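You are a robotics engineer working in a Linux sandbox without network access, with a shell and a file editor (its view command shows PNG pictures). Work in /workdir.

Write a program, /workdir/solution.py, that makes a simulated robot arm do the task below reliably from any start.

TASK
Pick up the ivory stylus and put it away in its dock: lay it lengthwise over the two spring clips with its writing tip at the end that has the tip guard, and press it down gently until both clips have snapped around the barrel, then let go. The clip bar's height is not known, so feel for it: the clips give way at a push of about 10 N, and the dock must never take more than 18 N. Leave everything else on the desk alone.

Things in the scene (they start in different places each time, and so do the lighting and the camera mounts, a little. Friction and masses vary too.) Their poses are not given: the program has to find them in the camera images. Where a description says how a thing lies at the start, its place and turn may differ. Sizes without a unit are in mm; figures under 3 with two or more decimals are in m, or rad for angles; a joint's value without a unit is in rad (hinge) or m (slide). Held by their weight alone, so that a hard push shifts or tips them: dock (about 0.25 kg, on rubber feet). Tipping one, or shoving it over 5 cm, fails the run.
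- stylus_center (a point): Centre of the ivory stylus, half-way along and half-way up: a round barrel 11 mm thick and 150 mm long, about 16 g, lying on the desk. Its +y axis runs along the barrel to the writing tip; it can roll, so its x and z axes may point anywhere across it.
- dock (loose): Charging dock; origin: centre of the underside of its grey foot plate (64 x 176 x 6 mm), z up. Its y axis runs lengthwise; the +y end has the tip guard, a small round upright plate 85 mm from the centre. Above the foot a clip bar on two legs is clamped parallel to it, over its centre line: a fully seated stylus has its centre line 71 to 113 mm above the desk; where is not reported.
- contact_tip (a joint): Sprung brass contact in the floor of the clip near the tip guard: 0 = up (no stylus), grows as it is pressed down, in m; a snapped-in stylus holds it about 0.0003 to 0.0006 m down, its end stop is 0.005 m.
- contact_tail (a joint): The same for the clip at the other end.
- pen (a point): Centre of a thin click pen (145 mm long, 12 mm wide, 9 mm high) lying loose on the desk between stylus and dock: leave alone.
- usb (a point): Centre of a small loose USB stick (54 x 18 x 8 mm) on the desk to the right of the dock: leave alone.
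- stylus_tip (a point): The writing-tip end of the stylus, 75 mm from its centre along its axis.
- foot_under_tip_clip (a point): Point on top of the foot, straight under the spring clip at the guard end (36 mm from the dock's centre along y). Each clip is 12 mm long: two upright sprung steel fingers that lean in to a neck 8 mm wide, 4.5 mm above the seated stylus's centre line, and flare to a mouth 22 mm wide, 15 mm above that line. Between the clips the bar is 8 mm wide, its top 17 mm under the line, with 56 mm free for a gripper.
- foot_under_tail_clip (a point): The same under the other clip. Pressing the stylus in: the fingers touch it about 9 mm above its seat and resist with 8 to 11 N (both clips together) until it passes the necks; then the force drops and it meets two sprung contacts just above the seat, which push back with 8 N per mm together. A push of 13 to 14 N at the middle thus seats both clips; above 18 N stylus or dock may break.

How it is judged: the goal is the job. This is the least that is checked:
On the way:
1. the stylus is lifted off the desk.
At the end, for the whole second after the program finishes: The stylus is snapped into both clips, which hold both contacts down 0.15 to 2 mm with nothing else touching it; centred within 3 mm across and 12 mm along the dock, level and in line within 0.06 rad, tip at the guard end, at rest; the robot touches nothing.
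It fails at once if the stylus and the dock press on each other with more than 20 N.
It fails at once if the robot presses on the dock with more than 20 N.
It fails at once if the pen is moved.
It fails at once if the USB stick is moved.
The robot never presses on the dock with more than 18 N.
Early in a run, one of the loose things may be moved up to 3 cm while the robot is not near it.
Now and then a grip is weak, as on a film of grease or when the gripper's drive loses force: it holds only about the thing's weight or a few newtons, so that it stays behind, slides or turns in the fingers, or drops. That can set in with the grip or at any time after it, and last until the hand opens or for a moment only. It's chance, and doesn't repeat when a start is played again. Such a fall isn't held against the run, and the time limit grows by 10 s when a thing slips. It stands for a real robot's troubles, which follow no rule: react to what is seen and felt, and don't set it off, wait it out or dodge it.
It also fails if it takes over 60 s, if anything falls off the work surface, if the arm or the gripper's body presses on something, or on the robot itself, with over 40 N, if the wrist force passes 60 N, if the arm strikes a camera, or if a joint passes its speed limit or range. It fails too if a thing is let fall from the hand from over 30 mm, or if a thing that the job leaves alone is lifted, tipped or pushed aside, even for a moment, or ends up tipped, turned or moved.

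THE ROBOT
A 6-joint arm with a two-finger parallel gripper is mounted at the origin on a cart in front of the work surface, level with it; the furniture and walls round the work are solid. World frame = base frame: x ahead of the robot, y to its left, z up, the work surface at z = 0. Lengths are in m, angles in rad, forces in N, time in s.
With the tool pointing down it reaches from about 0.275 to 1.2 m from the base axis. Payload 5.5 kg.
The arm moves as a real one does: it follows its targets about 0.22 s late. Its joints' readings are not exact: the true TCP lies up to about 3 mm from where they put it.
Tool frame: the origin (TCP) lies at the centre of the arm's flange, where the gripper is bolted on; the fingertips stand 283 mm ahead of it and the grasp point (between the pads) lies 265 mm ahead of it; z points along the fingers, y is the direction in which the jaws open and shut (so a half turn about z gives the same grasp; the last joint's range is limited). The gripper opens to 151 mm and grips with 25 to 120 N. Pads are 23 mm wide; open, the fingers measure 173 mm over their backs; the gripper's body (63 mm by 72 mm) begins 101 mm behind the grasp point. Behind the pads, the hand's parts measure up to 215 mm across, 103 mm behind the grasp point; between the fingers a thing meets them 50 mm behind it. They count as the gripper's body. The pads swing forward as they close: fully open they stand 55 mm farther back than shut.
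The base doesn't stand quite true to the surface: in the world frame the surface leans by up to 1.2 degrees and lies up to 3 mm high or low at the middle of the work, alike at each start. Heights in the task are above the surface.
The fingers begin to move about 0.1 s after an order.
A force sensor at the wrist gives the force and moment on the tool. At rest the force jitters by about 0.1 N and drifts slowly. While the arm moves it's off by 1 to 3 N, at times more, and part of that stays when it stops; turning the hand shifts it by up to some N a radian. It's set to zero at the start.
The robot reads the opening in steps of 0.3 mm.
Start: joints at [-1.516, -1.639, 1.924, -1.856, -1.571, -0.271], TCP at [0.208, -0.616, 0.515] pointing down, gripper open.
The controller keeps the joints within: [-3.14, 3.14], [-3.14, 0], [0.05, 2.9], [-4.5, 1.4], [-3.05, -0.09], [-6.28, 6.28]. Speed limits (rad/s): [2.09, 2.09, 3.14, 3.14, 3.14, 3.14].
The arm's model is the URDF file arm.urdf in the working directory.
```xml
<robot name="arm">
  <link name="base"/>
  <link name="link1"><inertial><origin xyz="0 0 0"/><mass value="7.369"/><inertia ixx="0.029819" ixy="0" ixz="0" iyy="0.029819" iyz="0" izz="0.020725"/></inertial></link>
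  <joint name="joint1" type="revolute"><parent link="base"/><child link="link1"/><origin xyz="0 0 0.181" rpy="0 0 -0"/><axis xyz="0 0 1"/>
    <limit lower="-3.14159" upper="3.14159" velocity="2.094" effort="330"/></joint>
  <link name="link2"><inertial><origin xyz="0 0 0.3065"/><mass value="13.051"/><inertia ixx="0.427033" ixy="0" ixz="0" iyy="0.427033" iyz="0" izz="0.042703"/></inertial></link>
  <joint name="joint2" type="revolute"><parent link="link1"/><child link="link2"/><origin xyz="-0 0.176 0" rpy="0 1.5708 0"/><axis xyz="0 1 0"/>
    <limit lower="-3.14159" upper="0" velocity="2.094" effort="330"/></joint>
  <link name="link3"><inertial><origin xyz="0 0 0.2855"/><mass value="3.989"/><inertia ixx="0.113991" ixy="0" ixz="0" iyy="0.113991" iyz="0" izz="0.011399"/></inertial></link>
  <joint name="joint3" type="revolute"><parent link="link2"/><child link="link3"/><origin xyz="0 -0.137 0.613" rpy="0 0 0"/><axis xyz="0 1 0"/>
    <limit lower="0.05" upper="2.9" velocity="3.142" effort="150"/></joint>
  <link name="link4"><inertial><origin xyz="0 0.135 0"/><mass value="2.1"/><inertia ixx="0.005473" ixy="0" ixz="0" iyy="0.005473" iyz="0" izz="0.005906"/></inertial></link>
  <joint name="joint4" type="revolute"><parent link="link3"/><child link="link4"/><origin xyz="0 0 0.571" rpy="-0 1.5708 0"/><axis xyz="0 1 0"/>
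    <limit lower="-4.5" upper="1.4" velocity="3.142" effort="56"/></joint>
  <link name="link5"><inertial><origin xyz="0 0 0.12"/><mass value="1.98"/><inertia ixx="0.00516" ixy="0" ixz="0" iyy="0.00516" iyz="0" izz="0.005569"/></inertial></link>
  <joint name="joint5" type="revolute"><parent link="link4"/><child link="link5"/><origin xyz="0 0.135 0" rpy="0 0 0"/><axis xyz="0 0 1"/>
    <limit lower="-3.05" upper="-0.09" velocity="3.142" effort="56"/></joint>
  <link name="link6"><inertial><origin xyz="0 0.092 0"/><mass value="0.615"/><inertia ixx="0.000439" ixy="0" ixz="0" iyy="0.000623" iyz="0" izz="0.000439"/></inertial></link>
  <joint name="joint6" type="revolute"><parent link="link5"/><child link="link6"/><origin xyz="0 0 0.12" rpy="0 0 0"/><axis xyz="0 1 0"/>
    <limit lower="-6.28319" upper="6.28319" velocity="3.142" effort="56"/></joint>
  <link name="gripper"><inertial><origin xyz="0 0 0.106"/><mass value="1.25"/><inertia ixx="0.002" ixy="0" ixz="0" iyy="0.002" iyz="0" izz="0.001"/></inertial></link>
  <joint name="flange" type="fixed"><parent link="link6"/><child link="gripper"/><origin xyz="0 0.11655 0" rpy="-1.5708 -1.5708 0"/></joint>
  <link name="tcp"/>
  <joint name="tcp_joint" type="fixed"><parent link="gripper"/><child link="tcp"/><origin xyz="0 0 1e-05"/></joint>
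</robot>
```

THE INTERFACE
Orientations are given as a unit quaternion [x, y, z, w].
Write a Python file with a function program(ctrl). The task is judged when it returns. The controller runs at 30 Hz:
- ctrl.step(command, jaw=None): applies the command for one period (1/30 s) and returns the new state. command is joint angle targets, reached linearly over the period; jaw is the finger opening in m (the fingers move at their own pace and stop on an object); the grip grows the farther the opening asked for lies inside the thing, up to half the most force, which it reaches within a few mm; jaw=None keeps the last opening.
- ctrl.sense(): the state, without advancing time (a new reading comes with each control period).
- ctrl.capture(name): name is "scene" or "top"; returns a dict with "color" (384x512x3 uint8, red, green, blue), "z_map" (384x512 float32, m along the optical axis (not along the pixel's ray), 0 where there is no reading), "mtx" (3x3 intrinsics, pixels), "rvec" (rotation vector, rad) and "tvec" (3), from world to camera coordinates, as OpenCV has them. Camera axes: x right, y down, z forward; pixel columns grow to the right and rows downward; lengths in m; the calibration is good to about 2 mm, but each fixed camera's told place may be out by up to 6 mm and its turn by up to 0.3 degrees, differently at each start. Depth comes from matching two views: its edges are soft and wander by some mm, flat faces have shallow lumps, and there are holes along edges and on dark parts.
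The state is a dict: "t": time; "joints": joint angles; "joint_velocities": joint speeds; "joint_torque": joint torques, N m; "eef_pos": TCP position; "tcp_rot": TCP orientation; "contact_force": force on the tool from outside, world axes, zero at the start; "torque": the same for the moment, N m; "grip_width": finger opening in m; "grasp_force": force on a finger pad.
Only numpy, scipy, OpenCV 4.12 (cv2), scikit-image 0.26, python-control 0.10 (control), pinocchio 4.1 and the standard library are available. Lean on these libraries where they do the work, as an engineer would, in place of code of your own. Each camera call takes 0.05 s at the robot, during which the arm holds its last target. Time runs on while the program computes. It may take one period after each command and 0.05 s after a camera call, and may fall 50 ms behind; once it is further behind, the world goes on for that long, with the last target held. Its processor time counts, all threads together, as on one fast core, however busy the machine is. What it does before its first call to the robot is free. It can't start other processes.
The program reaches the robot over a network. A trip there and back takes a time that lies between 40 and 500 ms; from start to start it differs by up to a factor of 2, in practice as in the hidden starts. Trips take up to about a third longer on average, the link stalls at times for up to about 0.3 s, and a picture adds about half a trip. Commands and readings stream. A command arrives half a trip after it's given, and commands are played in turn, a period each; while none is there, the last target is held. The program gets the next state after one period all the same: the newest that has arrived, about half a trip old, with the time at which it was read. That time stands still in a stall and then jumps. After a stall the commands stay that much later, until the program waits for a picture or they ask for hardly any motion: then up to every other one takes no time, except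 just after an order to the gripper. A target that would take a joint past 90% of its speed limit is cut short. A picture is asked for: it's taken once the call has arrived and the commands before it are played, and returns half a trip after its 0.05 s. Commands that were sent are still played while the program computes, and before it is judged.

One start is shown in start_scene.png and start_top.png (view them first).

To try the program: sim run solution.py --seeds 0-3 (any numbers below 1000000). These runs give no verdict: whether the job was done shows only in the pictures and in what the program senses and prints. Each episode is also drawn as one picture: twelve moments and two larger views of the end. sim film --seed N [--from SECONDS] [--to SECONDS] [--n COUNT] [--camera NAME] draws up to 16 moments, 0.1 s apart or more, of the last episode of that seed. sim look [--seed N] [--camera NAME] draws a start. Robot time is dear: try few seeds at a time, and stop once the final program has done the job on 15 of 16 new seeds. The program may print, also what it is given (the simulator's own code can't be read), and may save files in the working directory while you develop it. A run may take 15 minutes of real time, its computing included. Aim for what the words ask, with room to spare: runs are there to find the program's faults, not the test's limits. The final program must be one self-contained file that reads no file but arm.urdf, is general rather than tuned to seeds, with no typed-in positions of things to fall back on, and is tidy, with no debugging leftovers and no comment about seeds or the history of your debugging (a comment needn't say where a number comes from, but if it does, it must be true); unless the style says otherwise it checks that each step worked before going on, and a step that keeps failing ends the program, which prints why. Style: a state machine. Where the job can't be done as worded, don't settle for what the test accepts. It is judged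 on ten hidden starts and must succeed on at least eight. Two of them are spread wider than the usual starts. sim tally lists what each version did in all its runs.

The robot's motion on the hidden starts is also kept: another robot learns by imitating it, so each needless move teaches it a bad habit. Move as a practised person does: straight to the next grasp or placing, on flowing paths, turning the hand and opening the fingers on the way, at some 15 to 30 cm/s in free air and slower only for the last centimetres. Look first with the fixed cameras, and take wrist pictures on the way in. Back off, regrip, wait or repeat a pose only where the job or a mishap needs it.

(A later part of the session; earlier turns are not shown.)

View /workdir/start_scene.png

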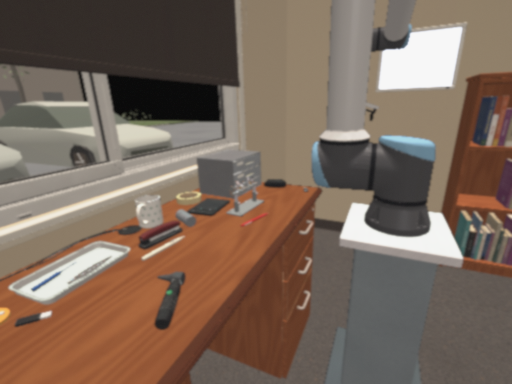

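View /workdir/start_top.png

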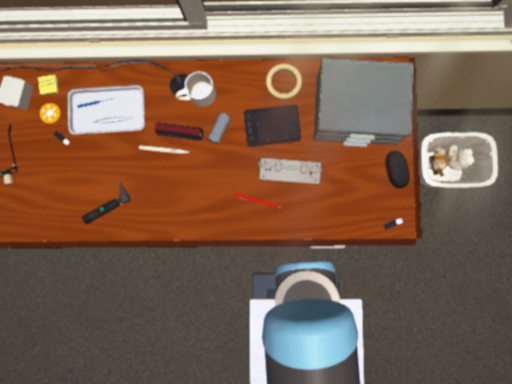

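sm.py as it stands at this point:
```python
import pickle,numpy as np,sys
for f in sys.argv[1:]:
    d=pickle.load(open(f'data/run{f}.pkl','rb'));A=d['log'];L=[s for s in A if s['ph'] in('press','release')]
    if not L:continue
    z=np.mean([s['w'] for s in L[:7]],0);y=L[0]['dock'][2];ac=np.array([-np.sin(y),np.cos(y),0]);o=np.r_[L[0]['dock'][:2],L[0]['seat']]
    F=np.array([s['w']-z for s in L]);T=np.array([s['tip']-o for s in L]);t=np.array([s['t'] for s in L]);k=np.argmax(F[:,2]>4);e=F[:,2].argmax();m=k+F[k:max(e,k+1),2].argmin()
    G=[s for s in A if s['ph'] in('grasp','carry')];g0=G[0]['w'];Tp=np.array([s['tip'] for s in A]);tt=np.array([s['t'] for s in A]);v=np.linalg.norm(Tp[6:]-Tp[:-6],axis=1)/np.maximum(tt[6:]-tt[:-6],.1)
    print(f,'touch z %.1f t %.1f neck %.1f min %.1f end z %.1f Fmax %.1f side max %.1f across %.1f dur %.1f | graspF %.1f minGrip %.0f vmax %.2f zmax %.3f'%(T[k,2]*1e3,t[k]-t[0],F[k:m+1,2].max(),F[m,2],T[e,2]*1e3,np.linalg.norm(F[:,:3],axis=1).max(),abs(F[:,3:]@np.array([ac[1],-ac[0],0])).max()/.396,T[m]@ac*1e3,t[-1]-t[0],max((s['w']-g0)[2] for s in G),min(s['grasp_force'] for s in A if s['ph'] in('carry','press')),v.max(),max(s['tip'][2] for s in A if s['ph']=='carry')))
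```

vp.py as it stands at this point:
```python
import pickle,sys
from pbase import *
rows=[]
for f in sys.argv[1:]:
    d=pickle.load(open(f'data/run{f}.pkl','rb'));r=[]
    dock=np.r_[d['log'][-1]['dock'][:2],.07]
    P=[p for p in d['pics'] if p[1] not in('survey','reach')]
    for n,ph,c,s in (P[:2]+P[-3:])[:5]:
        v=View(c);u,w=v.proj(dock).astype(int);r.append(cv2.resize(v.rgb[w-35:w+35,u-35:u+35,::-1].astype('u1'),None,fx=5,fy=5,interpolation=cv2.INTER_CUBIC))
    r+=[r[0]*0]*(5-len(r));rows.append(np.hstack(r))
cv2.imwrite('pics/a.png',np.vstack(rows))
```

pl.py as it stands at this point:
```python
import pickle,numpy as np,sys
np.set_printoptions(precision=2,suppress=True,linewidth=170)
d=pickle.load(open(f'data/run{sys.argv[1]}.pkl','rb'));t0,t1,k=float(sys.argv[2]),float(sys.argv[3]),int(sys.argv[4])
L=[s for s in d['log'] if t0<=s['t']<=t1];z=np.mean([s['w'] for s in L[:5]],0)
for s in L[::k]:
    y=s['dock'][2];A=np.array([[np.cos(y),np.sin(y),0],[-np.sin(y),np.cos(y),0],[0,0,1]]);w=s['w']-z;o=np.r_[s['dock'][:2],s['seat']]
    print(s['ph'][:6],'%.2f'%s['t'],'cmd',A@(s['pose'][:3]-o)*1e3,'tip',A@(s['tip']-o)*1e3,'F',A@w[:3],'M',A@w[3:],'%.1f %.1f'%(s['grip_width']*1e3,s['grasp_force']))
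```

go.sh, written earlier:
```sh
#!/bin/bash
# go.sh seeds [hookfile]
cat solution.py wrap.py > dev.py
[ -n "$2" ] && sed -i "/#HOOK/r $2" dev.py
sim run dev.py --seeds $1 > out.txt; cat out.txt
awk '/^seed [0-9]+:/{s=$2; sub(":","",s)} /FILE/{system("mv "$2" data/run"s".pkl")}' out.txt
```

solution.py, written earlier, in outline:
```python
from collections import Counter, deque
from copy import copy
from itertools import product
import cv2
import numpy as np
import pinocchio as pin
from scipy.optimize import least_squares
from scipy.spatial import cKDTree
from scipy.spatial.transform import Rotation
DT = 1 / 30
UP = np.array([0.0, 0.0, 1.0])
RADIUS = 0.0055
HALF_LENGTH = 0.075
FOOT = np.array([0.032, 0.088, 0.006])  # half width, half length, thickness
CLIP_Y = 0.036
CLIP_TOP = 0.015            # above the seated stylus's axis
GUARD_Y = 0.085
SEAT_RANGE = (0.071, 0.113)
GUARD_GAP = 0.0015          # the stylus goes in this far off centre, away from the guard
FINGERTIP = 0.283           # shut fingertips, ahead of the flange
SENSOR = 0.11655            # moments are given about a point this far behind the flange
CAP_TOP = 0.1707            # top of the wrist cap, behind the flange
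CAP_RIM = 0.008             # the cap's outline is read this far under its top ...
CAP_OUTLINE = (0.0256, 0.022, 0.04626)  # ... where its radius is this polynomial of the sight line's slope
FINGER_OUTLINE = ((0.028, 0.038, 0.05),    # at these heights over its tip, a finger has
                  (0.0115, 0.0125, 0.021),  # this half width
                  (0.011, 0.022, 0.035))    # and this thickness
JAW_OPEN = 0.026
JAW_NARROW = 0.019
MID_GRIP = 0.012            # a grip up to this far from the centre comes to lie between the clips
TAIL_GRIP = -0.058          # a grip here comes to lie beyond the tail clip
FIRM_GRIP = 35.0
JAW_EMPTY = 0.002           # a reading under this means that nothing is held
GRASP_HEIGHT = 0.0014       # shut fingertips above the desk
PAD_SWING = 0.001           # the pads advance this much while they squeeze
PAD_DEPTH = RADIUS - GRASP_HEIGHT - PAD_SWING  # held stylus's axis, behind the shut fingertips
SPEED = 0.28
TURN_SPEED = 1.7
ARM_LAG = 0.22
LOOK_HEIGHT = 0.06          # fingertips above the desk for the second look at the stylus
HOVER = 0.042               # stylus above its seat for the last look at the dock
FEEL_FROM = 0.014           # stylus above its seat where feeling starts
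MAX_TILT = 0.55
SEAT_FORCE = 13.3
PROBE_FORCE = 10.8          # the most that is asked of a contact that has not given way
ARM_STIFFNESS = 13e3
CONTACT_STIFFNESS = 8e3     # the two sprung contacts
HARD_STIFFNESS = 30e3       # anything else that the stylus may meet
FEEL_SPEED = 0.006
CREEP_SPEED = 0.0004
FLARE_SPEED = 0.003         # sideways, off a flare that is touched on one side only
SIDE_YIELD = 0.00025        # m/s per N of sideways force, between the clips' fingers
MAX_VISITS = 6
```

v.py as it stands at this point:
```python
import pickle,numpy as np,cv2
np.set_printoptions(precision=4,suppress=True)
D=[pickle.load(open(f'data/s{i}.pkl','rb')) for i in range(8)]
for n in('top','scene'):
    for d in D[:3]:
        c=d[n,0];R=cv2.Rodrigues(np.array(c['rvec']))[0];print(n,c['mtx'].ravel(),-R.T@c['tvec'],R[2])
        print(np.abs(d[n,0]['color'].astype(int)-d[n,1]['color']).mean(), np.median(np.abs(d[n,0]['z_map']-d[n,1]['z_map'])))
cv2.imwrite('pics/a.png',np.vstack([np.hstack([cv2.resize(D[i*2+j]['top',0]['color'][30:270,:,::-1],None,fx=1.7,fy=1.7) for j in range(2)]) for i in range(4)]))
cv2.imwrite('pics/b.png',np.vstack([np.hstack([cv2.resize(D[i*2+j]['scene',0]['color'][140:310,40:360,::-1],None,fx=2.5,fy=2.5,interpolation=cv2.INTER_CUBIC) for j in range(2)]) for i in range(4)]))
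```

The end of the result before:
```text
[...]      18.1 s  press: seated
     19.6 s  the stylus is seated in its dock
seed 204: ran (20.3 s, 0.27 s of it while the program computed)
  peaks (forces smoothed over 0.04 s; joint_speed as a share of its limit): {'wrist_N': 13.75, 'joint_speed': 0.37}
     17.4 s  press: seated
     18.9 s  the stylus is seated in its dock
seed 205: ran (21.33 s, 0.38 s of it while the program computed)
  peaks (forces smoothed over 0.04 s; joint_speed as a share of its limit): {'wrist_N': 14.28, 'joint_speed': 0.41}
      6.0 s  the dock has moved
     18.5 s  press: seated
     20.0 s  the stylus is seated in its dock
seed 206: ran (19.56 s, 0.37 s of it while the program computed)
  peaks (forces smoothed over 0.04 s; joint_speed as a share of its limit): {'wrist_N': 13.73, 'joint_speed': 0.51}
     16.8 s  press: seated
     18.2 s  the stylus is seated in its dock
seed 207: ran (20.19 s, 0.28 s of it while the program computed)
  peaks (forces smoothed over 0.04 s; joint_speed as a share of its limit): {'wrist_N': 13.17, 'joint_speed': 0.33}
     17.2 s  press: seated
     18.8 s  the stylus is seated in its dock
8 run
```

```bash
cd /workdir; sim run solution.py --seeds 208-215 | grep -v -e drawn -e ' s  \(survey\|reach\|grasp\|carry\|release\|withdraw\|press\)$' -e printed; sim tally | tail -3; ls pics | grep _20
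```

```text
seed 208: ran (19.04 s, 0.37 s of it while the program computed)
  peaks (forces smoothed over 0.04 s; joint_speed as a share of its limit): {'wrist_N': 13.82, 'joint_speed': 0.37}
      5.2 s  the dock has moved
     16.3 s  press: seated
     17.7 s  the stylus is seated in its dock
seed 209: ran (19.56 s, 0.32 s of it while the program computed)
  peaks (forces smoothed over 0.04 s; joint_speed as a share of its limit): {'wrist_N': 14.04, 'joint_speed': 0.39}
     16.7 s  press: seated
     18.2 s  the stylus is seated in its dock
seed 210: ran (22.02 s, 0.3 s of it while the program computed)
  peaks (forces smoothed over 0.04 s; joint_speed as a share of its limit): {'wrist_N': 13.88, 'joint_speed': 0.51}
     19.2 s  press: seated
     20.6 s  the stylus is seated in its dock
seed 211: ran (19.72 s, 0.34 s of it while the program computed)
  peaks (forces smoothed over 0.04 s; joint_speed as a share of its limit): {'wrist_N': 13.98, 'joint_speed': 0.35}
      5.7 s  the dock has moved
     17.0 s  press: seated
     18.4 s  the stylus is seated in its dock
seed 212: ran (20.6 s, 0.22 s of it while the program computed)
  peaks (forces smoothed over 0.04 s; joint_speed as a share of its limit): {'wrist_N': 13.73, 'joint_speed': 0.31}
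      5.7 s  the dock has moved
     17.8 s  press: seated
     19.2 s  the stylus is seated in its dock
seed 213: ran (19.86 s, 0.22 s of it while the program computed)
  peaks (forces smoothed over 0.04 s; joint_speed as a share of its limit): {'wrist_N': 13.61, 'joint_speed': 0.42}
      5.5 s  the dock has moved
     17.2 s  press: seated
     18.5 s  the stylus is seated in its dock
seed 214: ran (31.17 s, 0.24 s of it while the program computed)
  peaks (forces smoothed over 0.04 s; joint_speed as a share of its limit): {'wrist_N': 13.79, 'joint_speed': 0.35}
     11.3 s  the stylus has turned 0.13 rad in the fingers
     19.6 s  press: unsure
     19.6 s  push_home
     28.6 s  push: seated
     29.8 s  the stylus is seated in its dock
seed 215: ran (18.34 s, 0.29 s of it while the program computed)
  peaks (forces smoothed over 0.04 s; joint_speed as a share of its limit): {'wrist_N': 13.61, 'joint_speed': 0.33}
     15.6 s  press: seated
     17.0 s  the stylus is seated in its dock
8 run
version 8, dev.py: 4 runs, on seeds 2,12-14; peak wrist force 17 N, highest fall 4 mm, largest shift of a thing to be left alone 0 mm
version 9, dev.py: 4 runs, on seeds 2,15-17; peak wrist force 14 N, highest fall 6 mm, largest shift of a thing to be left alone 0 mm
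version 10, solution.py as it stands: 16 runs, on seeds 200-215; peak wrist force 14 N, highest fall 0 mm, largest shift of a thing to be left alone 3 mm
film_45_200.png
film_45_201.png
film_45_202.png
film_45_203.png
film_45_204.png
film_45_205.png
film_45_206.png
film_45_207.png
film_53_208.png
film_53_209.png
```

```bash
cd /workdir; for s in $(seq 200 215); do f=$(sim look --seed $s --camera top | awk '{print $2}'); mv $f looks/$s.png; done; python - <<'E'
import cv2,numpy as np,glob
R=[]
for s in range(200,216):
    a=cv2.imread(f'looks/{s}.png')[90:260,80:430];f=cv2.imread(glob.glob(f'pics/film_*_{s}.png')[0]);b=cv2.resize(f[675:,:600],(512,384),interpolation=cv2.INTER_AREA)[90:260,80:430]
    im=np.hstack([a,b]);cv2.putText(im,str(s),(3,165),0,.5,(255,255,255));R.append(im)
cv2.imwrite('pics/a.png',np.vstack([np.hstack(R[i:i+2]) for i in range(0,16,2)]))
R=[cv2.resize(cv2.imread(glob.glob(f'pics/film_*_{s}.png')[0])[675+175:675+285,600+230:600+370],None,fx=3,fy=3,interpolation=cv2.INTER_CUBIC) for s in range(200,216)]
cv2.imwrite('pics/b.png',np.vstack([np.hstack(R[i:i+4]) for i in range(0,16,4)]))
E
```

View /workdir/pics/a.png

View /workdir/pics/b.png

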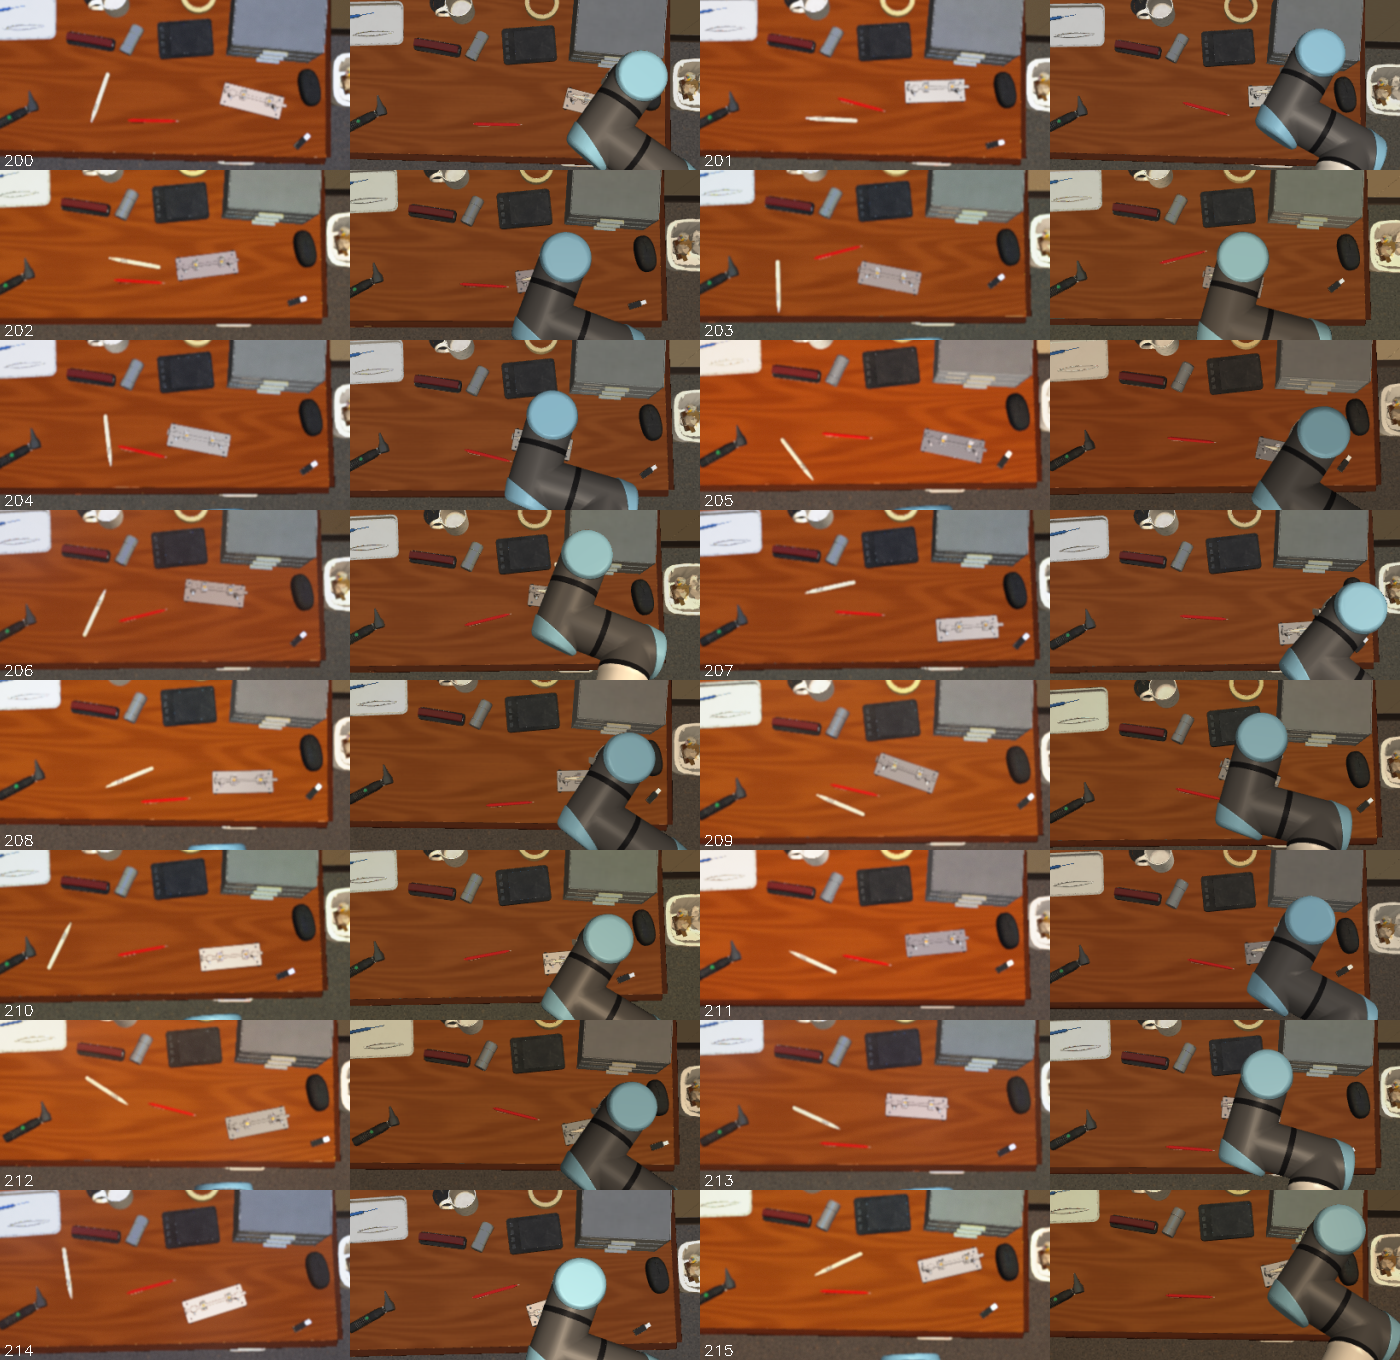

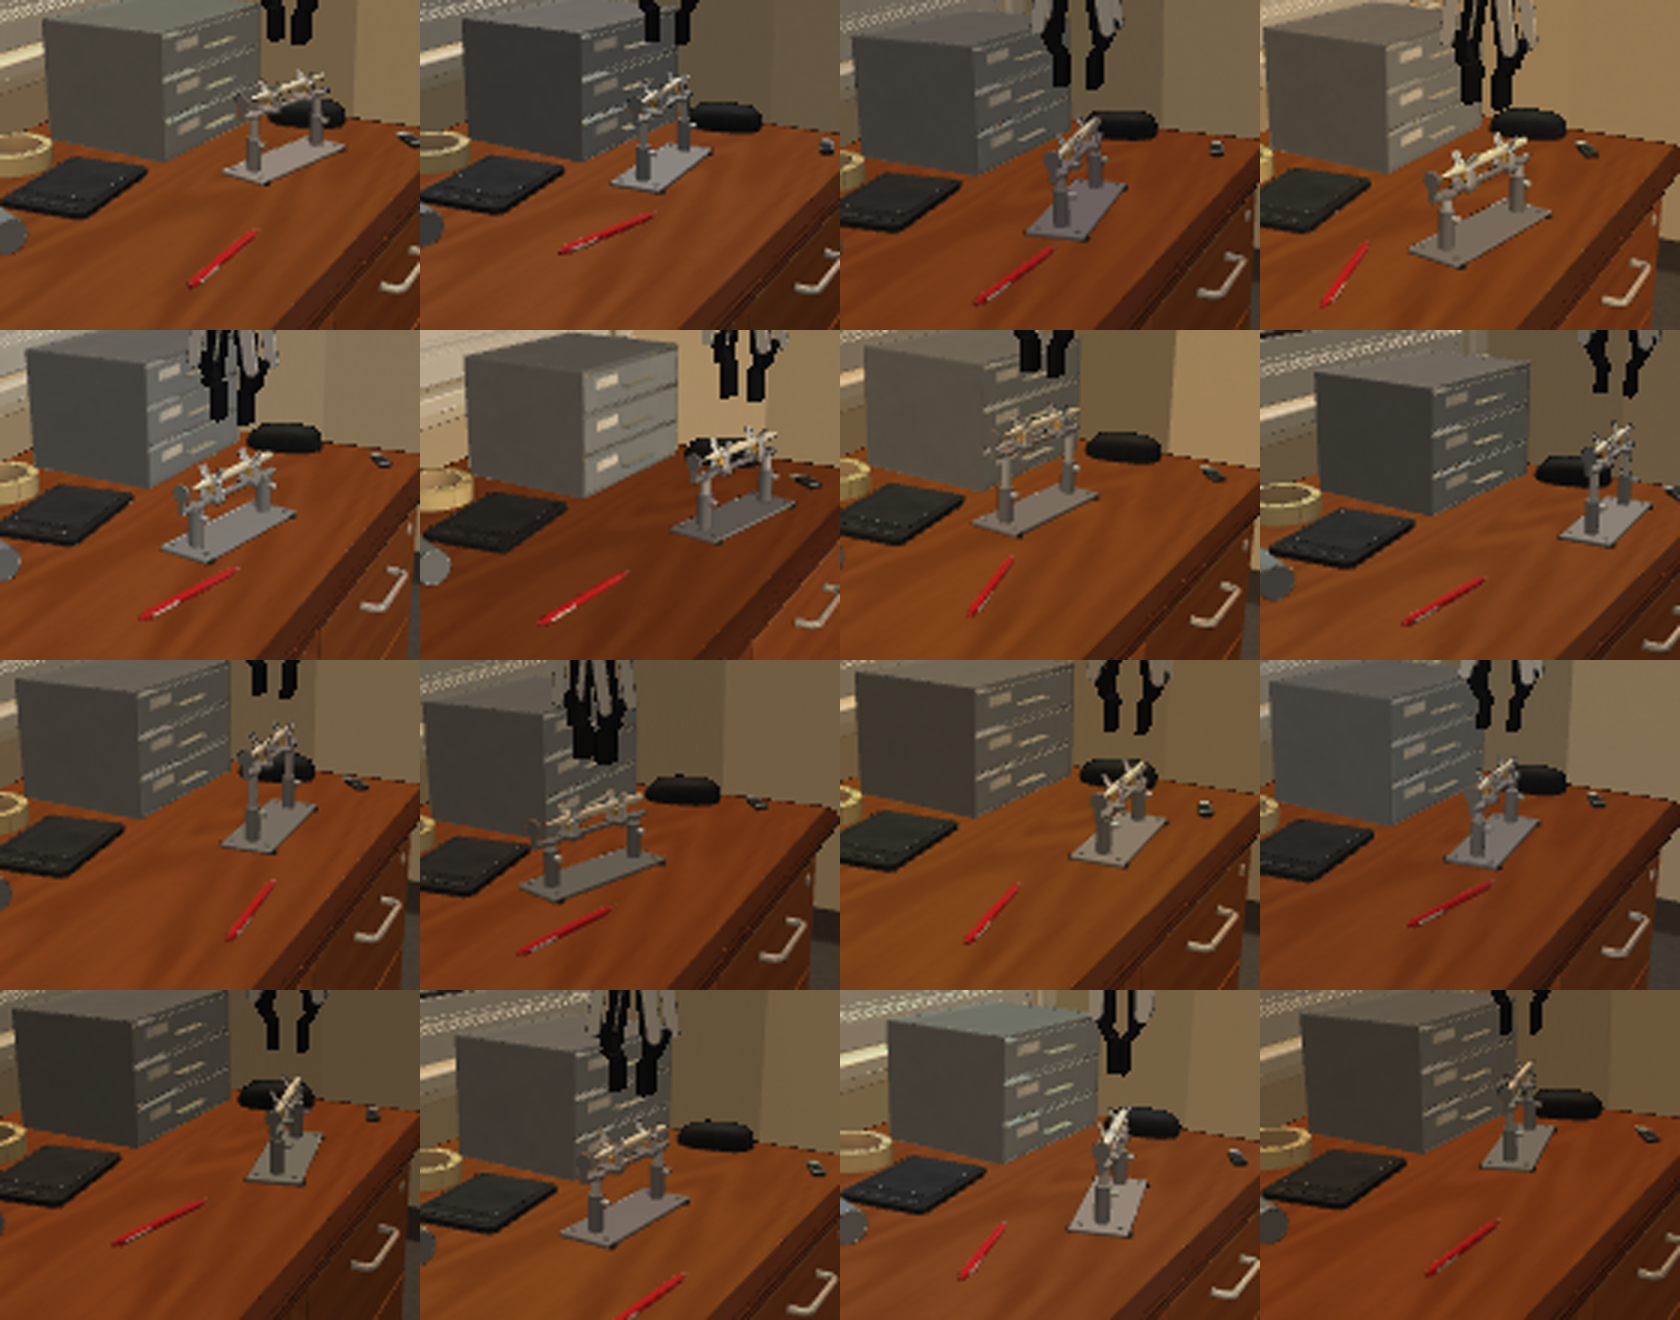

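```bash
cd /workdir; python - <<'E'
import cv2,numpy as np,subprocess
R=[]
for s in range(200,216):
    o=subprocess.run(f'sim film --seed {s} --from 0 --to 17 --n 4'.split(),capture_output=True,text=True).stdout.split()[1];f=cv2.imread(o)
    F=[f[y:y+450,x:x+600].astype(int) for y in(0,450) for x in(0,600)];c=[]
    for g in F:
        m=(g[...,2]>120)&(g[...,1]<.28*g[...,2])&(g[...,0]<.35*g[...,2]);m[:220]=0;m[330:]=0;m[:,:205]=0;m[:,350:]=0;yy,xx=np.nonzero(m);c.append((xx.mean(),yy.mean(),m.sum()))
    print(s,np.round(np.array(c[2:])-c[0],2).tolist(),np.round(np.array(c[1])-c[0],2))
    R.append(cv2.resize(np.clip(abs(F[3]-F[0])*3,0,255).astype('u1')[195:385,130:380],None,fx=1.6,fy=1.6))
cv2.imwrite('pics/a.png',np.vstack([np.hstack(R[i:i+4]) for i in range(0,16,4)]))
E
```

View /workdir/pics/a.png

```text
200 [[0.0, 0.0, 0.0], [0.0, 0.0, 0.0]] [0. 0. 0.]
201 [[0.0, 0.0, 0.0], [0.0, 0.0, 0.0]] [ -1.93   0.76 -13.  ]
202 [[0.0, 0.0, 0.0], [0.0, 0.0, 0.0]] [0. 0. 0.]
203 [[0.0, 0.0, 0.0], [0.0, 0.0, 0.0]] [ nan  nan -64.]
204 [[0.39, -0.31, -1.0], [0.39, -0.31, -1.0]] [ 1.32 -0.75 -6.  ]
205 [[0.0, 0.0, 0.0], [0.0, 0.0, 0.0]] [  1.55  -0.85 -26.  ]
206 [[0.0, 0.0, 0.0], [0.0, 0.0, 0.0]] [0. 0. 0.]
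207 [[0.0, 0.0, 0.0], [0.0, 0.0, 0.0]] [0. 0. 0.]
208 [[0.0, 0.0, 0.0], [0.0, 0.0, 0.0]] [0. 0. 0.]
209 [[0.0, 0.0, 0.0], [0.0, 0.0, 0.0]] [0. 0. 0.]
210 [[0.0, 0.0, 0.0], [0.0, 0.0, 0.0]] [0. 0. 0.]
211 [[0.0, 0.0, 0.0], [0.0, 0.0, 0.0]] [0. 0. 0.]
212 [[0.0, 0.0, 0.0], [0.0, 0.0, 0.0]] [0. 0. 0.]
213 [[0.0, 0.0, 0.0], [0.0, 0.0, 0.0]] [0. 0. 0.]
214 [[0.0, 0.0, 0.0], [0.0, 0.0, 0.0]] [0. 0. 0.]
215 [[0.0, 0.0, 0.0], [0.0, 0.0, 0.0]] [0. 0. 0.]
<stdin>:7: RuntimeWarning: Mean of empty slice.
numpy/_core/_methods.py:144: RuntimeWarning: invalid value encountered in scalar divide
  ret = ret.dtype.type(ret / rcount)
```

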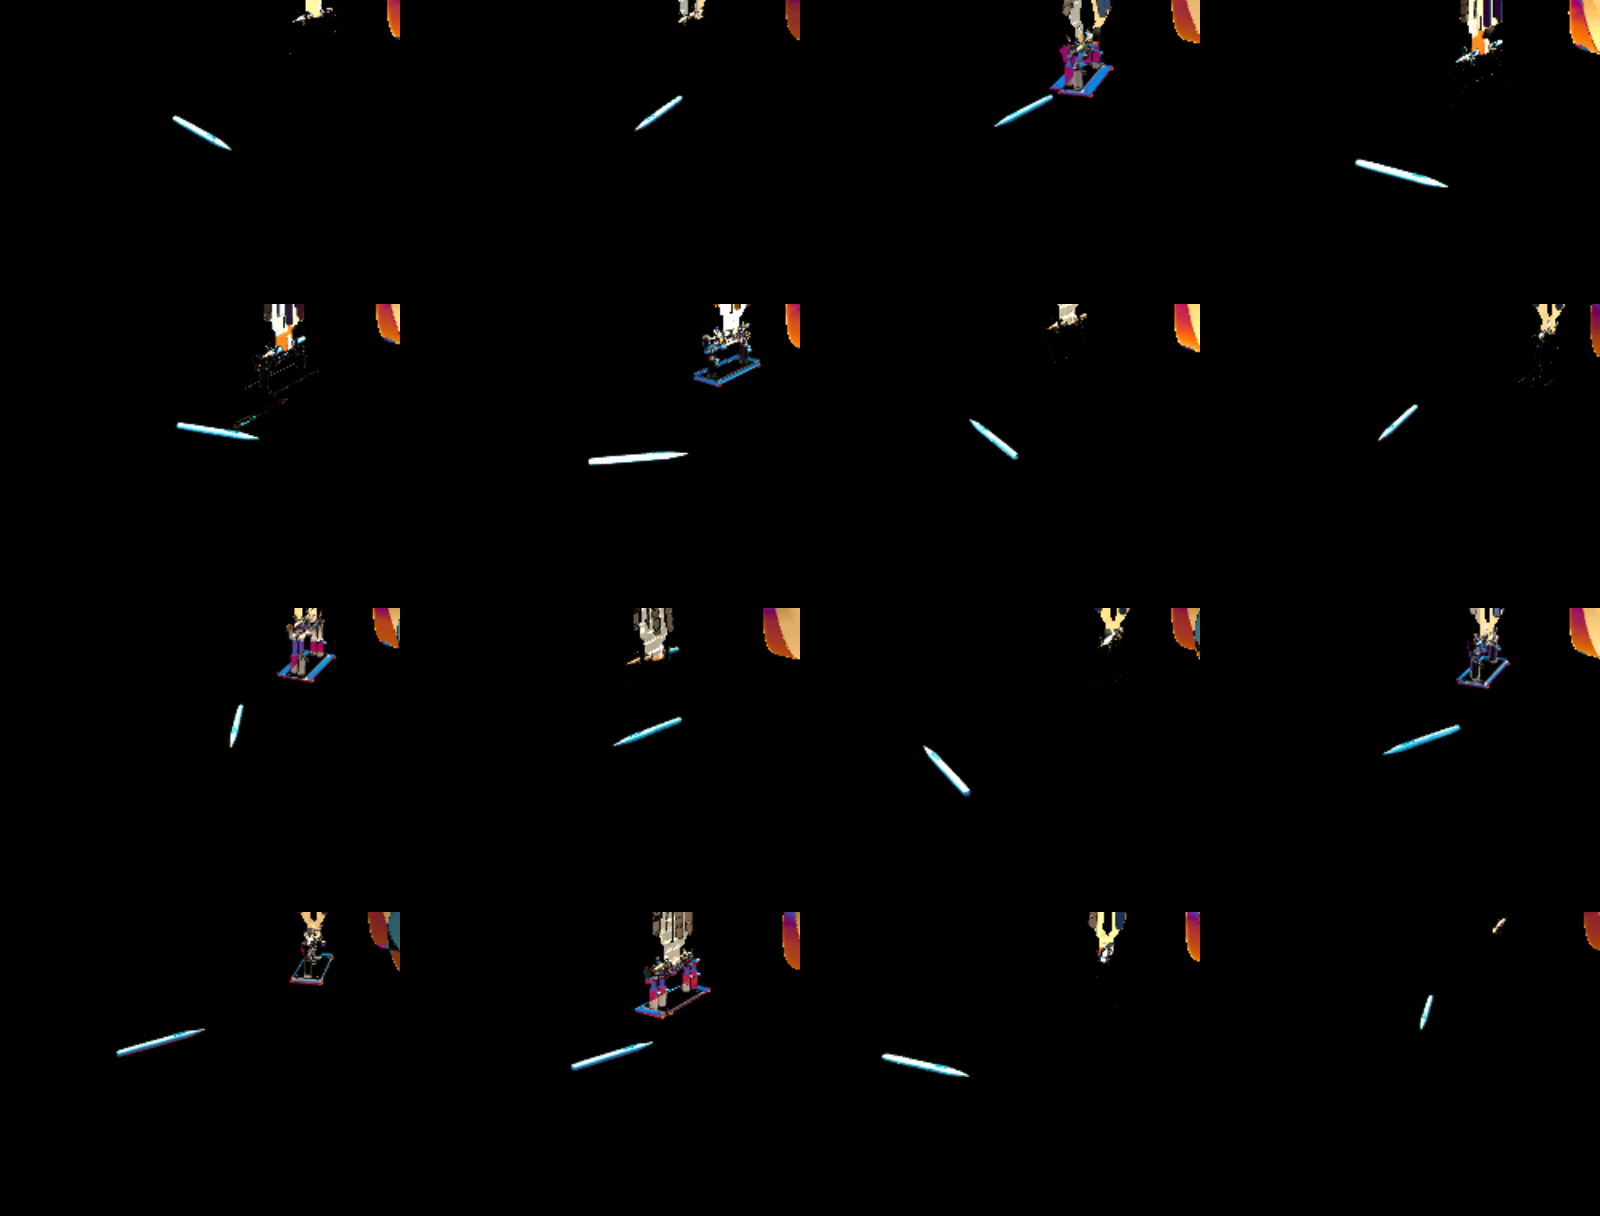

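```bash
cd /workdir; python - <<'E'
import cv2,numpy as np,subprocess
R=[]
for a,b,cam in((0,4.5,'top'),(4.6,8.0,'scene')):
    o=subprocess.run(f'sim film --seed 204 --from {a} --to {b} --n 16 --camera {cam}'.split(),capture_output=True,text=True).stdout.split()[1];f=cv2.imread(o);print(f.shape)
    h,w=f.shape[0]//4,f.shape[1]//4
    for i in range(16):
        g=f[i//4*h:(i//4+1)*h,i%4*w:(i%4+1)*w];x,y=(.33,.38) if cam=='top' else(.35,.52)
        R.append(cv2.resize(g[int(y*h):int(y*h)+int(.2*h),int(x*w):int(x*w)+int(.2*w)],(280,210),interpolation=cv2.INTER_CUBIC));cv2.putText(R[-1],'%.1f'%(a+(b-a)*i/15),(3,15),0,.5,(255,255,255))
R+=[R[0]*0]*4
cv2.imwrite('pics/a.png',np.vstack([np.hstack(R[i:i+6]) for i in range(0,36,6)]))
E
./go.sh 204,214 | grep -v drawn; sim tally | tail -2; python sm.py 204 214
```

View /workdir/pics/a.png

```text
(900, 1200, 3)
(900, 1200, 3)
seed 204: ran (23.67 s, 0.26 s of it while the program computed)
  peaks (forces smoothed over 0.04 s; joint_speed as a share of its limit): {'wrist_N': 12.83, 'joint_speed': 0.37}
  printed:
      0.0 s  survey
      0.7 s  reach
            sight True [ 2.3 -3.9 -1.6] stylus [0.46  0.307 3.263] dock [0.46  0.046 1.375] seat 0.0710
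            grip (0.0, 0.026)
      5.7 s  grasp
      7.4 s  carry
            sight True [ 0.4 -0.6 -0.2] stylus [0.461 0.287 3.262] dock [0.46  0.046 1.376] seat 0.0710
            raised 0.019 q0.60
     10.4 s  press
     13.6 s  press: laid
     13.6 s  push_home
     21.1 s  push: seated
     21.1 s  withdraw
            raised -0.003 q0.76
     22.3 s  the stylus is seated in its dock
    FILE data/r222531415.pkl
seed 214: ran (31.84 s, 0.39 s of it while the program computed)
  peaks (forces smoothed over 0.04 s; joint_speed as a share of its limit): {'wrist_N': 13.75, 'joint_speed': 0.35}
  printed:
      0.0 s  survey
      0.7 s  reach
            sight True [-4.5 -0.8 -1.3] stylus [0.525 0.443 3.291] dock [0.428 0.023 1.852] seat 0.0907
            grip (0.0, 0.026)
      6.2 s  grasp
      8.0 s  carry
            sight True [ 1.  -1.8  1.6] stylus [0.501 0.456 3.283] dock [0.428 0.023 1.852] seat 0.0907
            raised 0.121 q0.64
     11.4 s  the stylus has turned 0.12 rad in the fingers
     11.4 s  press
     20.4 s  press: unsure
     20.4 s  push_home
     29.3 s  push: seated
     29.3 s  withdraw
            raised 0.035 q0.95
     30.5 s  the stylus is seated in its dock
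    FILE data/r222549116.pkl
2 run
version 10, solution.py as it stands: 16 runs, on seeds 200-215; peak wrist force 14 N, highest fall 0 mm, largest shift of a thing to be left alone 3 mm
version 11, dev.py: 2 runs, on seeds 204,214; peak wrist force 14 N, highest fall 0 mm, largest shift of a thing to be left alone 3 mm
204 touch z 38.7 t 0.0 neck 0.3 min -0.2 end z 30.8 Fmax 0.7 side max 0.1 across -0.5 dur 3.1 | graspF 7.7 minGrip 8 vmax 0.28 zmax 0.124
214 touch z 2.8 t 5.7 neck 4.0 min 4.0 end z -0.6 Fmax 12.5 side max 2.2 across -1.5 dur 9.0 | graspF 5.1 minGrip 54 vmax 0.28 zmax 0.144
```

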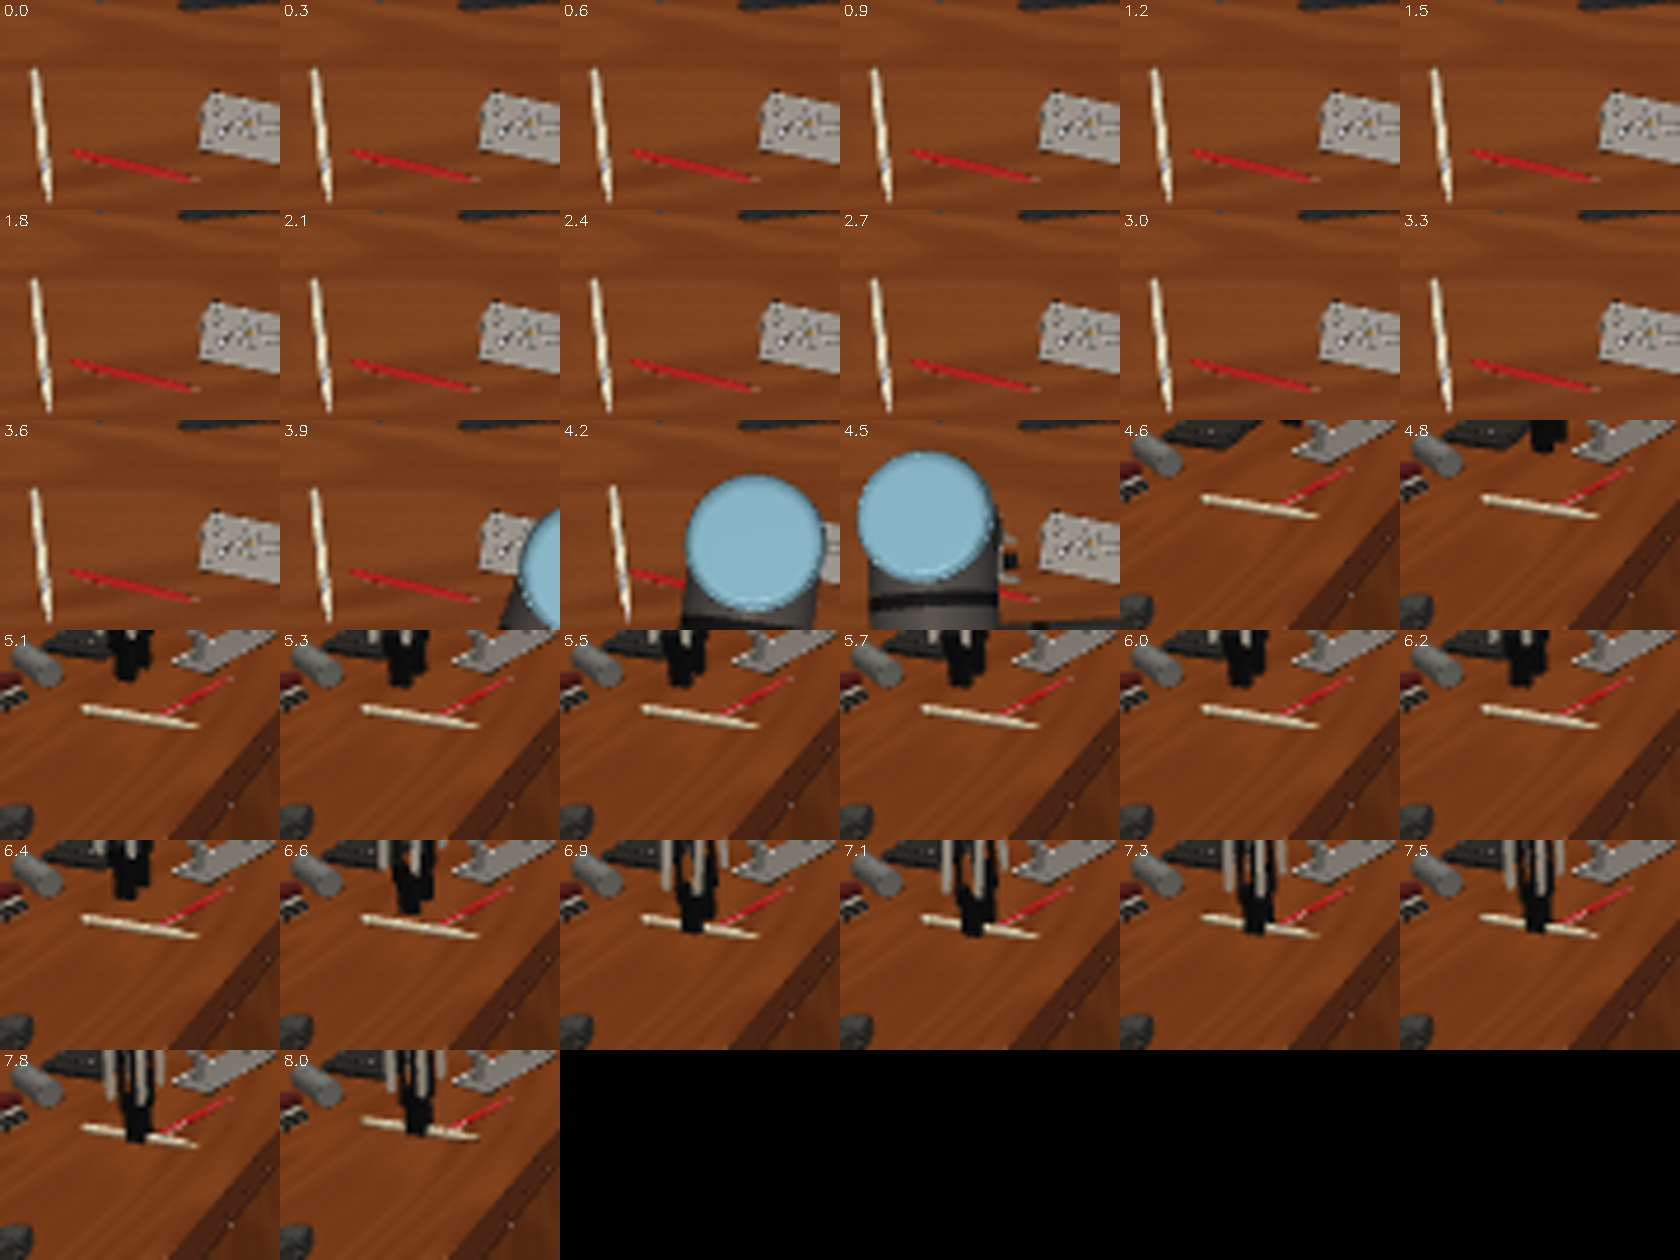

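```bash
cd /workdir; cat > an8.py <<'E'
import pickle,subprocess,numpy as np,cv2
from solution import *
np.set_printoptions(precision=2,suppress=True,linewidth=160)
A=[];b=[]
for f in (2,11,12,13,15,17,103,106,108,109,119,124,125,204,214):
    d=pickle.load(open(f'data/run{f}.pkl','rb'));L=d['log'];G=[s for s in L if s['ph']=='grasp'];Cc=[s for s in L if s['ph']=='carry'];t1=Cc[0]['t']+.1;t0=G[0]['t']
    o=subprocess.run(f'sim film --seed {f} --from {t0} --to {t1} --n 2'.split(),capture_output=True,text=True).stdout.split()[1];im=cv2.imread(o).astype('f4')
    cam=Camera(d['pics'][1][2]);k=600/512;cam.mtx=np.array([[269.1*k,0,299.5],[0,269.1*k,224.5],[0,0,1]]);p=G[-1]['pose'];r=[]
    xs=np.r_[np.arange(-.055,-.025,.001),np.arange(.025,.05,.001)];ys=np.arange(-.035,.035,.0002);g=placed(np.dstack([*np.meshgrid(xs,ys,indexing='ij'),np.zeros((len(xs),len(ys)))]),[p[0],p[1],RADIUS],p[3])
    uv=cam.project(g).astype('f4')
    for F in(im[:450,:600],im[:450,600:]):
        v=cv2.remap(F[...,0].copy(),uv[...,0],uv[...,1],cv2.INTER_LINEAR);w=np.clip(v-70,0,None);r.append((w@ys/(w.sum(1)+1e-6),w.sum(1)))
    ok=(r[0][1]>200)&(abs(r[1][1]/(r[0][1]+1)-1)<.2);dl=np.mean((r[1][0]-r[0][0])[ok])*1e3;n=axes(p[3])[:2,1]
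    print(f,ok.sum(),'push',dl*n,'dir',n,p[:2])
    if ok.sum()>5:A.append(n);b.append(dl)
A=np.array(A);b=np.array(b);x=np.linalg.lstsq(A,b,rcond=None)[0];print(x,(A@x-b).std(),np.sqrt(np.mean(b*b)))
E
python an8.py; python vp.py 214 204; python pl.py 214 11.4 20.5 9
```

View /workdir/pics/a.png

```text
2 52 push [ 0.5  -0.65] dir [-0.61  0.79] [0.47 0.31]
11 7 push [ 0.58 -0.08] dir [ 0.99 -0.13] [0.47 0.4 ]
12 31 push [ 2.29 -0.24] dir [ 0.99 -0.1 ] [0.58 0.22]
13 30 push [1.26 0.99] dir [0.79 0.62] [0.44 0.42]
15 31 push [ 0.43 -0.16] dir [ 0.94 -0.35] [0.54 0.32]
17 27 push [0.33 0.33] dir [0.71 0.7 ] [0.39 0.32]
103 21 push [1.43 0.64] dir [0.91 0.41] [0.37 0.32]
106 41 push [ 0.39 -0.07] dir [ 0.98 -0.18] [0.5  0.29]
108 29 push [-3.35 -0.94] dir [0.96 0.27] [0.46 0.07]
109 48 push [-0.2   0.51] dir [-0.37  0.93] [0.49 0.27]
119 11 push [0.9  1.02] dir [0.66 0.75] [0.42 0.24]
124 47 push [ 1.06 -1.41] dir [-0.6  0.8] [0.5  0.25]
125 43 push [ 0.07 -1.78] dir [-0.04  1.  ] [0.4  0.38]
204 51 push [ 0.29 -2.36] dir [-0.12  0.99] [0.46 0.29]
214 46 push [ 0.5  -3.55] dir [-0.14  0.99] [0.5  0.46]
[ 0.78 -1.09] 1.5804810533385614 1.843860350199396
press 11.45 cmd [-3.14 -0.45 40.5 ] tip [-3.13 -0.45 40.49] F [-0.   -0.01 -0.14] M [ 0.   -0.01  0.  ] 4.5 58.1
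press 11.75 cmd [-2.31 -0.15 38.01] tip [-3.08 -0.44 40.48] F [-0.24 -0.23  0.02] M [-0.01  0.03  0.  ] 4.5 58.1
press 12.04 cmd [-1.89 -0.01 23.54] tip [-2.7  -0.19 38.55] F [-0.45  0.04  0.44] M [ 0.01 -0.09  0.01] 4.5 58.1
press 12.34 cmd [-1.87 -0.   11.42] tip [-1.88 -0.02 27.03] F [0.4  0.34 0.05] M [ 0.02 -0.42  0.02] 4.5 58.1
press 12.64 cmd [-1.87  0.   10.92] tip [-1.82  0.06 14.  ] F [-0.11  0.14 -0.3 ] M [-0.   -0.4   0.01] 4.5 58.1
press 12.95 cmd [-1.87 -0.5  10.92] tip [-1.99 -0.36 11.46] F [ 0.12 -2.06  2.25] M [-0.79 -0.48  0.  ] 4.5 58.3
press 13.25 cmd [-1.87 -1.4  10.92] tip [-2.   -0.69 11.26] F [ 0.15 -1.86  2.06] M [-0.75 -0.47  0.01] 4.5 58.3
press 13.55 cmd [-1.87 -1.81 10.12] tip [-1.99 -1.31 11.15] F [-0.17  0.28  2.55] M [ 0.07 -0.38 -0.01] 4.5 58.4
press 13.85 cmd [-1.87 -1.78  9.72] tip [-1.97 -1.83 10.61] F [-0.04  1.56  3.59] M [ 0.5  -0.44 -0.02] 4.5 58.5
press 14.15 cmd [-1.87 -1.7   9.08] tip [-1.97 -1.88 10.02] F [0.15 1.14 3.41] M [ 0.52 -0.45 -0.  ] 4.5 58.5
press 14.45 cmd [-1.87 -1.63  8.44] tip [-1.98 -1.81  9.38] F [0.17 1.32 3.31] M [ 0.44 -0.4  -0.01] 4.5 58.4
press 14.75 cmd [-1.87 -1.59  8.1 ] tip [-1.98 -1.74  8.74] F [0.05 1.07 2.66] M [ 0.38 -0.37  0.01] 4.5 58.4
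press 15.05 cmd [-1.87 -1.54  7.29] tip [-1.96 -1.69  8.27] F [0.09 1.04 2.57] M [ 0.34 -0.39 -0.01] 4.5 58.4
press 15.35 cmd [-1.87 -1.51  6.56] tip [-1.95 -1.62  7.55] F [-0.15  0.78  1.89] M [ 0.25 -0.35 -0.01] 4.5 58.4
press 15.64 cmd [-1.87 -1.48  5.85] tip [-1.94 -1.56  6.84] F [-0.15  0.46  1.66] M [ 0.21 -0.32 -0.01] 4.5 58.3
press 15.95 cmd [-1.87 -1.47  5.09] tip [-1.91 -1.5   6.07] F [-0.31  0.54  0.55] M [ 0.15 -0.29  0.02] 4.5 58.3
press 16.24 cmd [-1.87 -1.47  4.26] tip [-1.89 -1.45  5.28] F [-0.48  0.38 -0.16] M [ 0.08 -0.25 -0.  ] 4.5 58.2
press 16.55 cmd [-1.87 -1.47  3.39] tip [-1.87 -1.41  4.41] F [-0.39  0.17 -0.61] M [ 0.06 -0.25  0.  ] 4.5 58.2
press 16.85 cmd [-1.87 -1.47  2.52] tip [-1.88 -1.41  3.56] F [-0.44  0.5   0.04] M [ 0.13 -0.24 -0.01] 4.5 58.2
press 17.14 cmd [-1.87 -0.87  2.29] tip [-1.95 -1.46  2.85] F [0.48 2.18 3.53] M [ 0.83 -0.4  -0.14] 4.5 58.5
press 17.45 cmd [-1.87 -0.66  1.48] tip [-2.01 -1.28  2.59] F [0.94 0.67 4.49] M [ 0.17 -0.57 -0.07] 4.5 58.6
press 17.75 cmd [-1.87 -0.66  1.  ] tip [-2.08 -1.21  2.15] F [1.78 0.11 7.05] M [-0.02 -0.79 -0.03] 4.5 58.8
press 18.05 cmd [-1.87 -0.66  0.65] tip [-2.12 -1.22  1.75] F [1.84 0.32 8.16] M [ 0.07 -0.84 -0.04] 4.5 58.9
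press 18.35 cmd [-1.87 -0.65 -0.11] tip [-2.14 -1.25  1.34] F [1.73 0.81 9.05] M [ 0.22 -0.88 -0.05] 4.5 59.0
press 18.65 cmd [-1.87 -0.63 -0.59] tip [-2.17 -1.28  0.72] F [ 2.03  0.84 10.19] M [ 0.33 -0.92 -0.05] 4.5 59.1
press 18.95 cmd [-1.87 -0.58 -0.97] tip [-2.2  -1.3   0.29] F [ 1.86  1.21 10.72] M [ 0.42 -0.9  -0.05] 4.5 59.1
press 19.25 cmd [-1.87 -0.52 -1.26] tip [-2.22 -1.29 -0.07] F [ 1.84  1.03 11.31] M [ 0.4  -0.91 -0.06] 4.5 59.2
press 19.55 cmd [-1.87 -0.46 -1.52] tip [-2.24 -1.27 -0.35] F [ 1.64  1.06 11.46] M [ 0.34 -0.88 -0.04] 4.5 59.2
press 19.85 cmd [-1.87 -0.42 -1.74] tip [-2.26 -1.26 -0.57] F [ 2.04  0.91 12.32] M [ 0.28 -0.89 -0.05] 4.5 59.2
press 20.15 cmd [-1.87 -0.39 -1.93] tip [-2.28 -1.24 -0.78] F [ 1.52  0.72 11.59] M [ 0.21 -0.85 -0.05] 4.5 59.2
push_h 20.45 cmd [-1.87 -0.37 -2.11] tip [-2.29 -1.23 -0.95] F [ 1.81  0.61 12.26] M [ 0.22 -0.88 -0.03] 4.5 59.2
```

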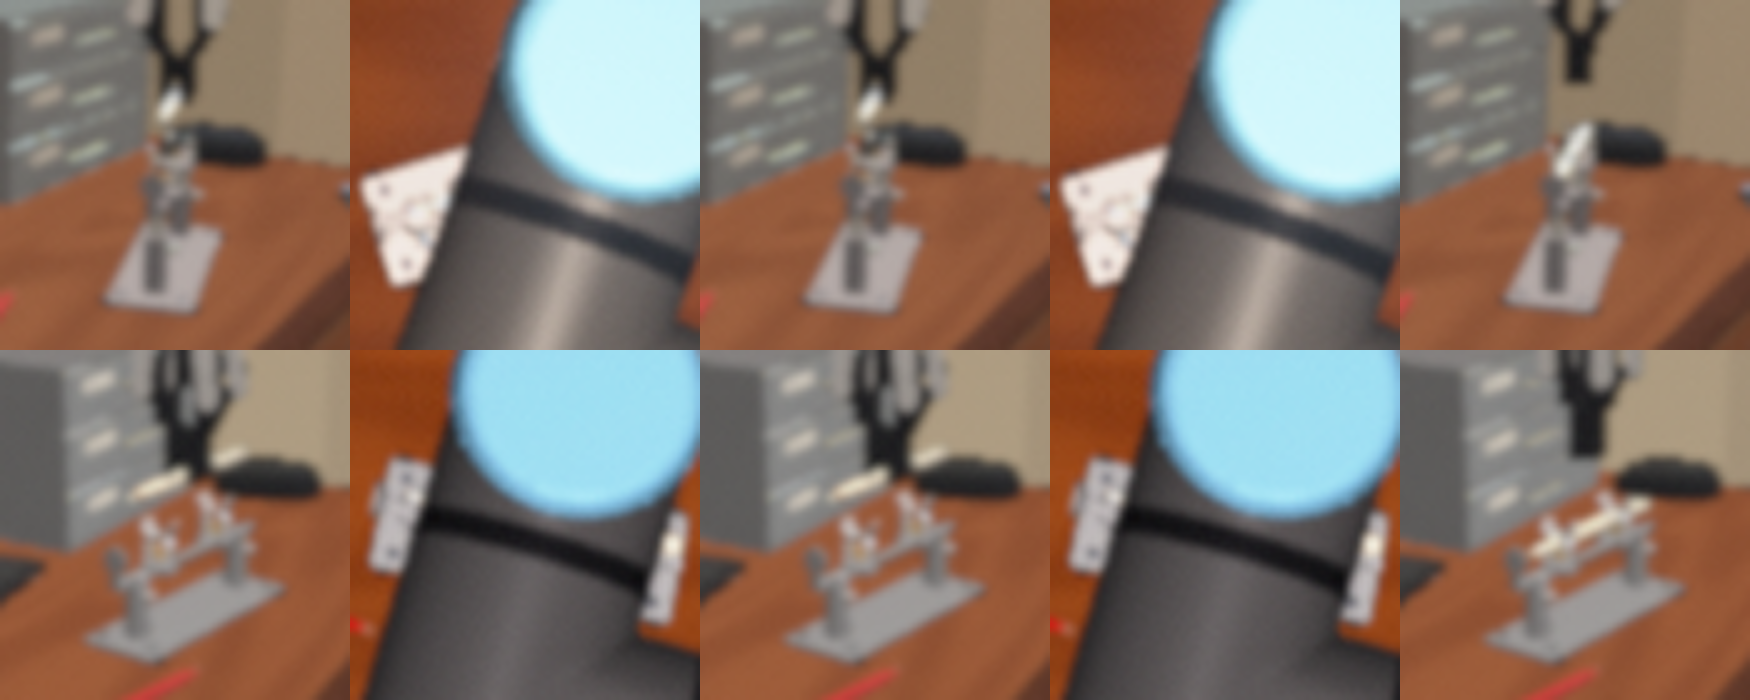

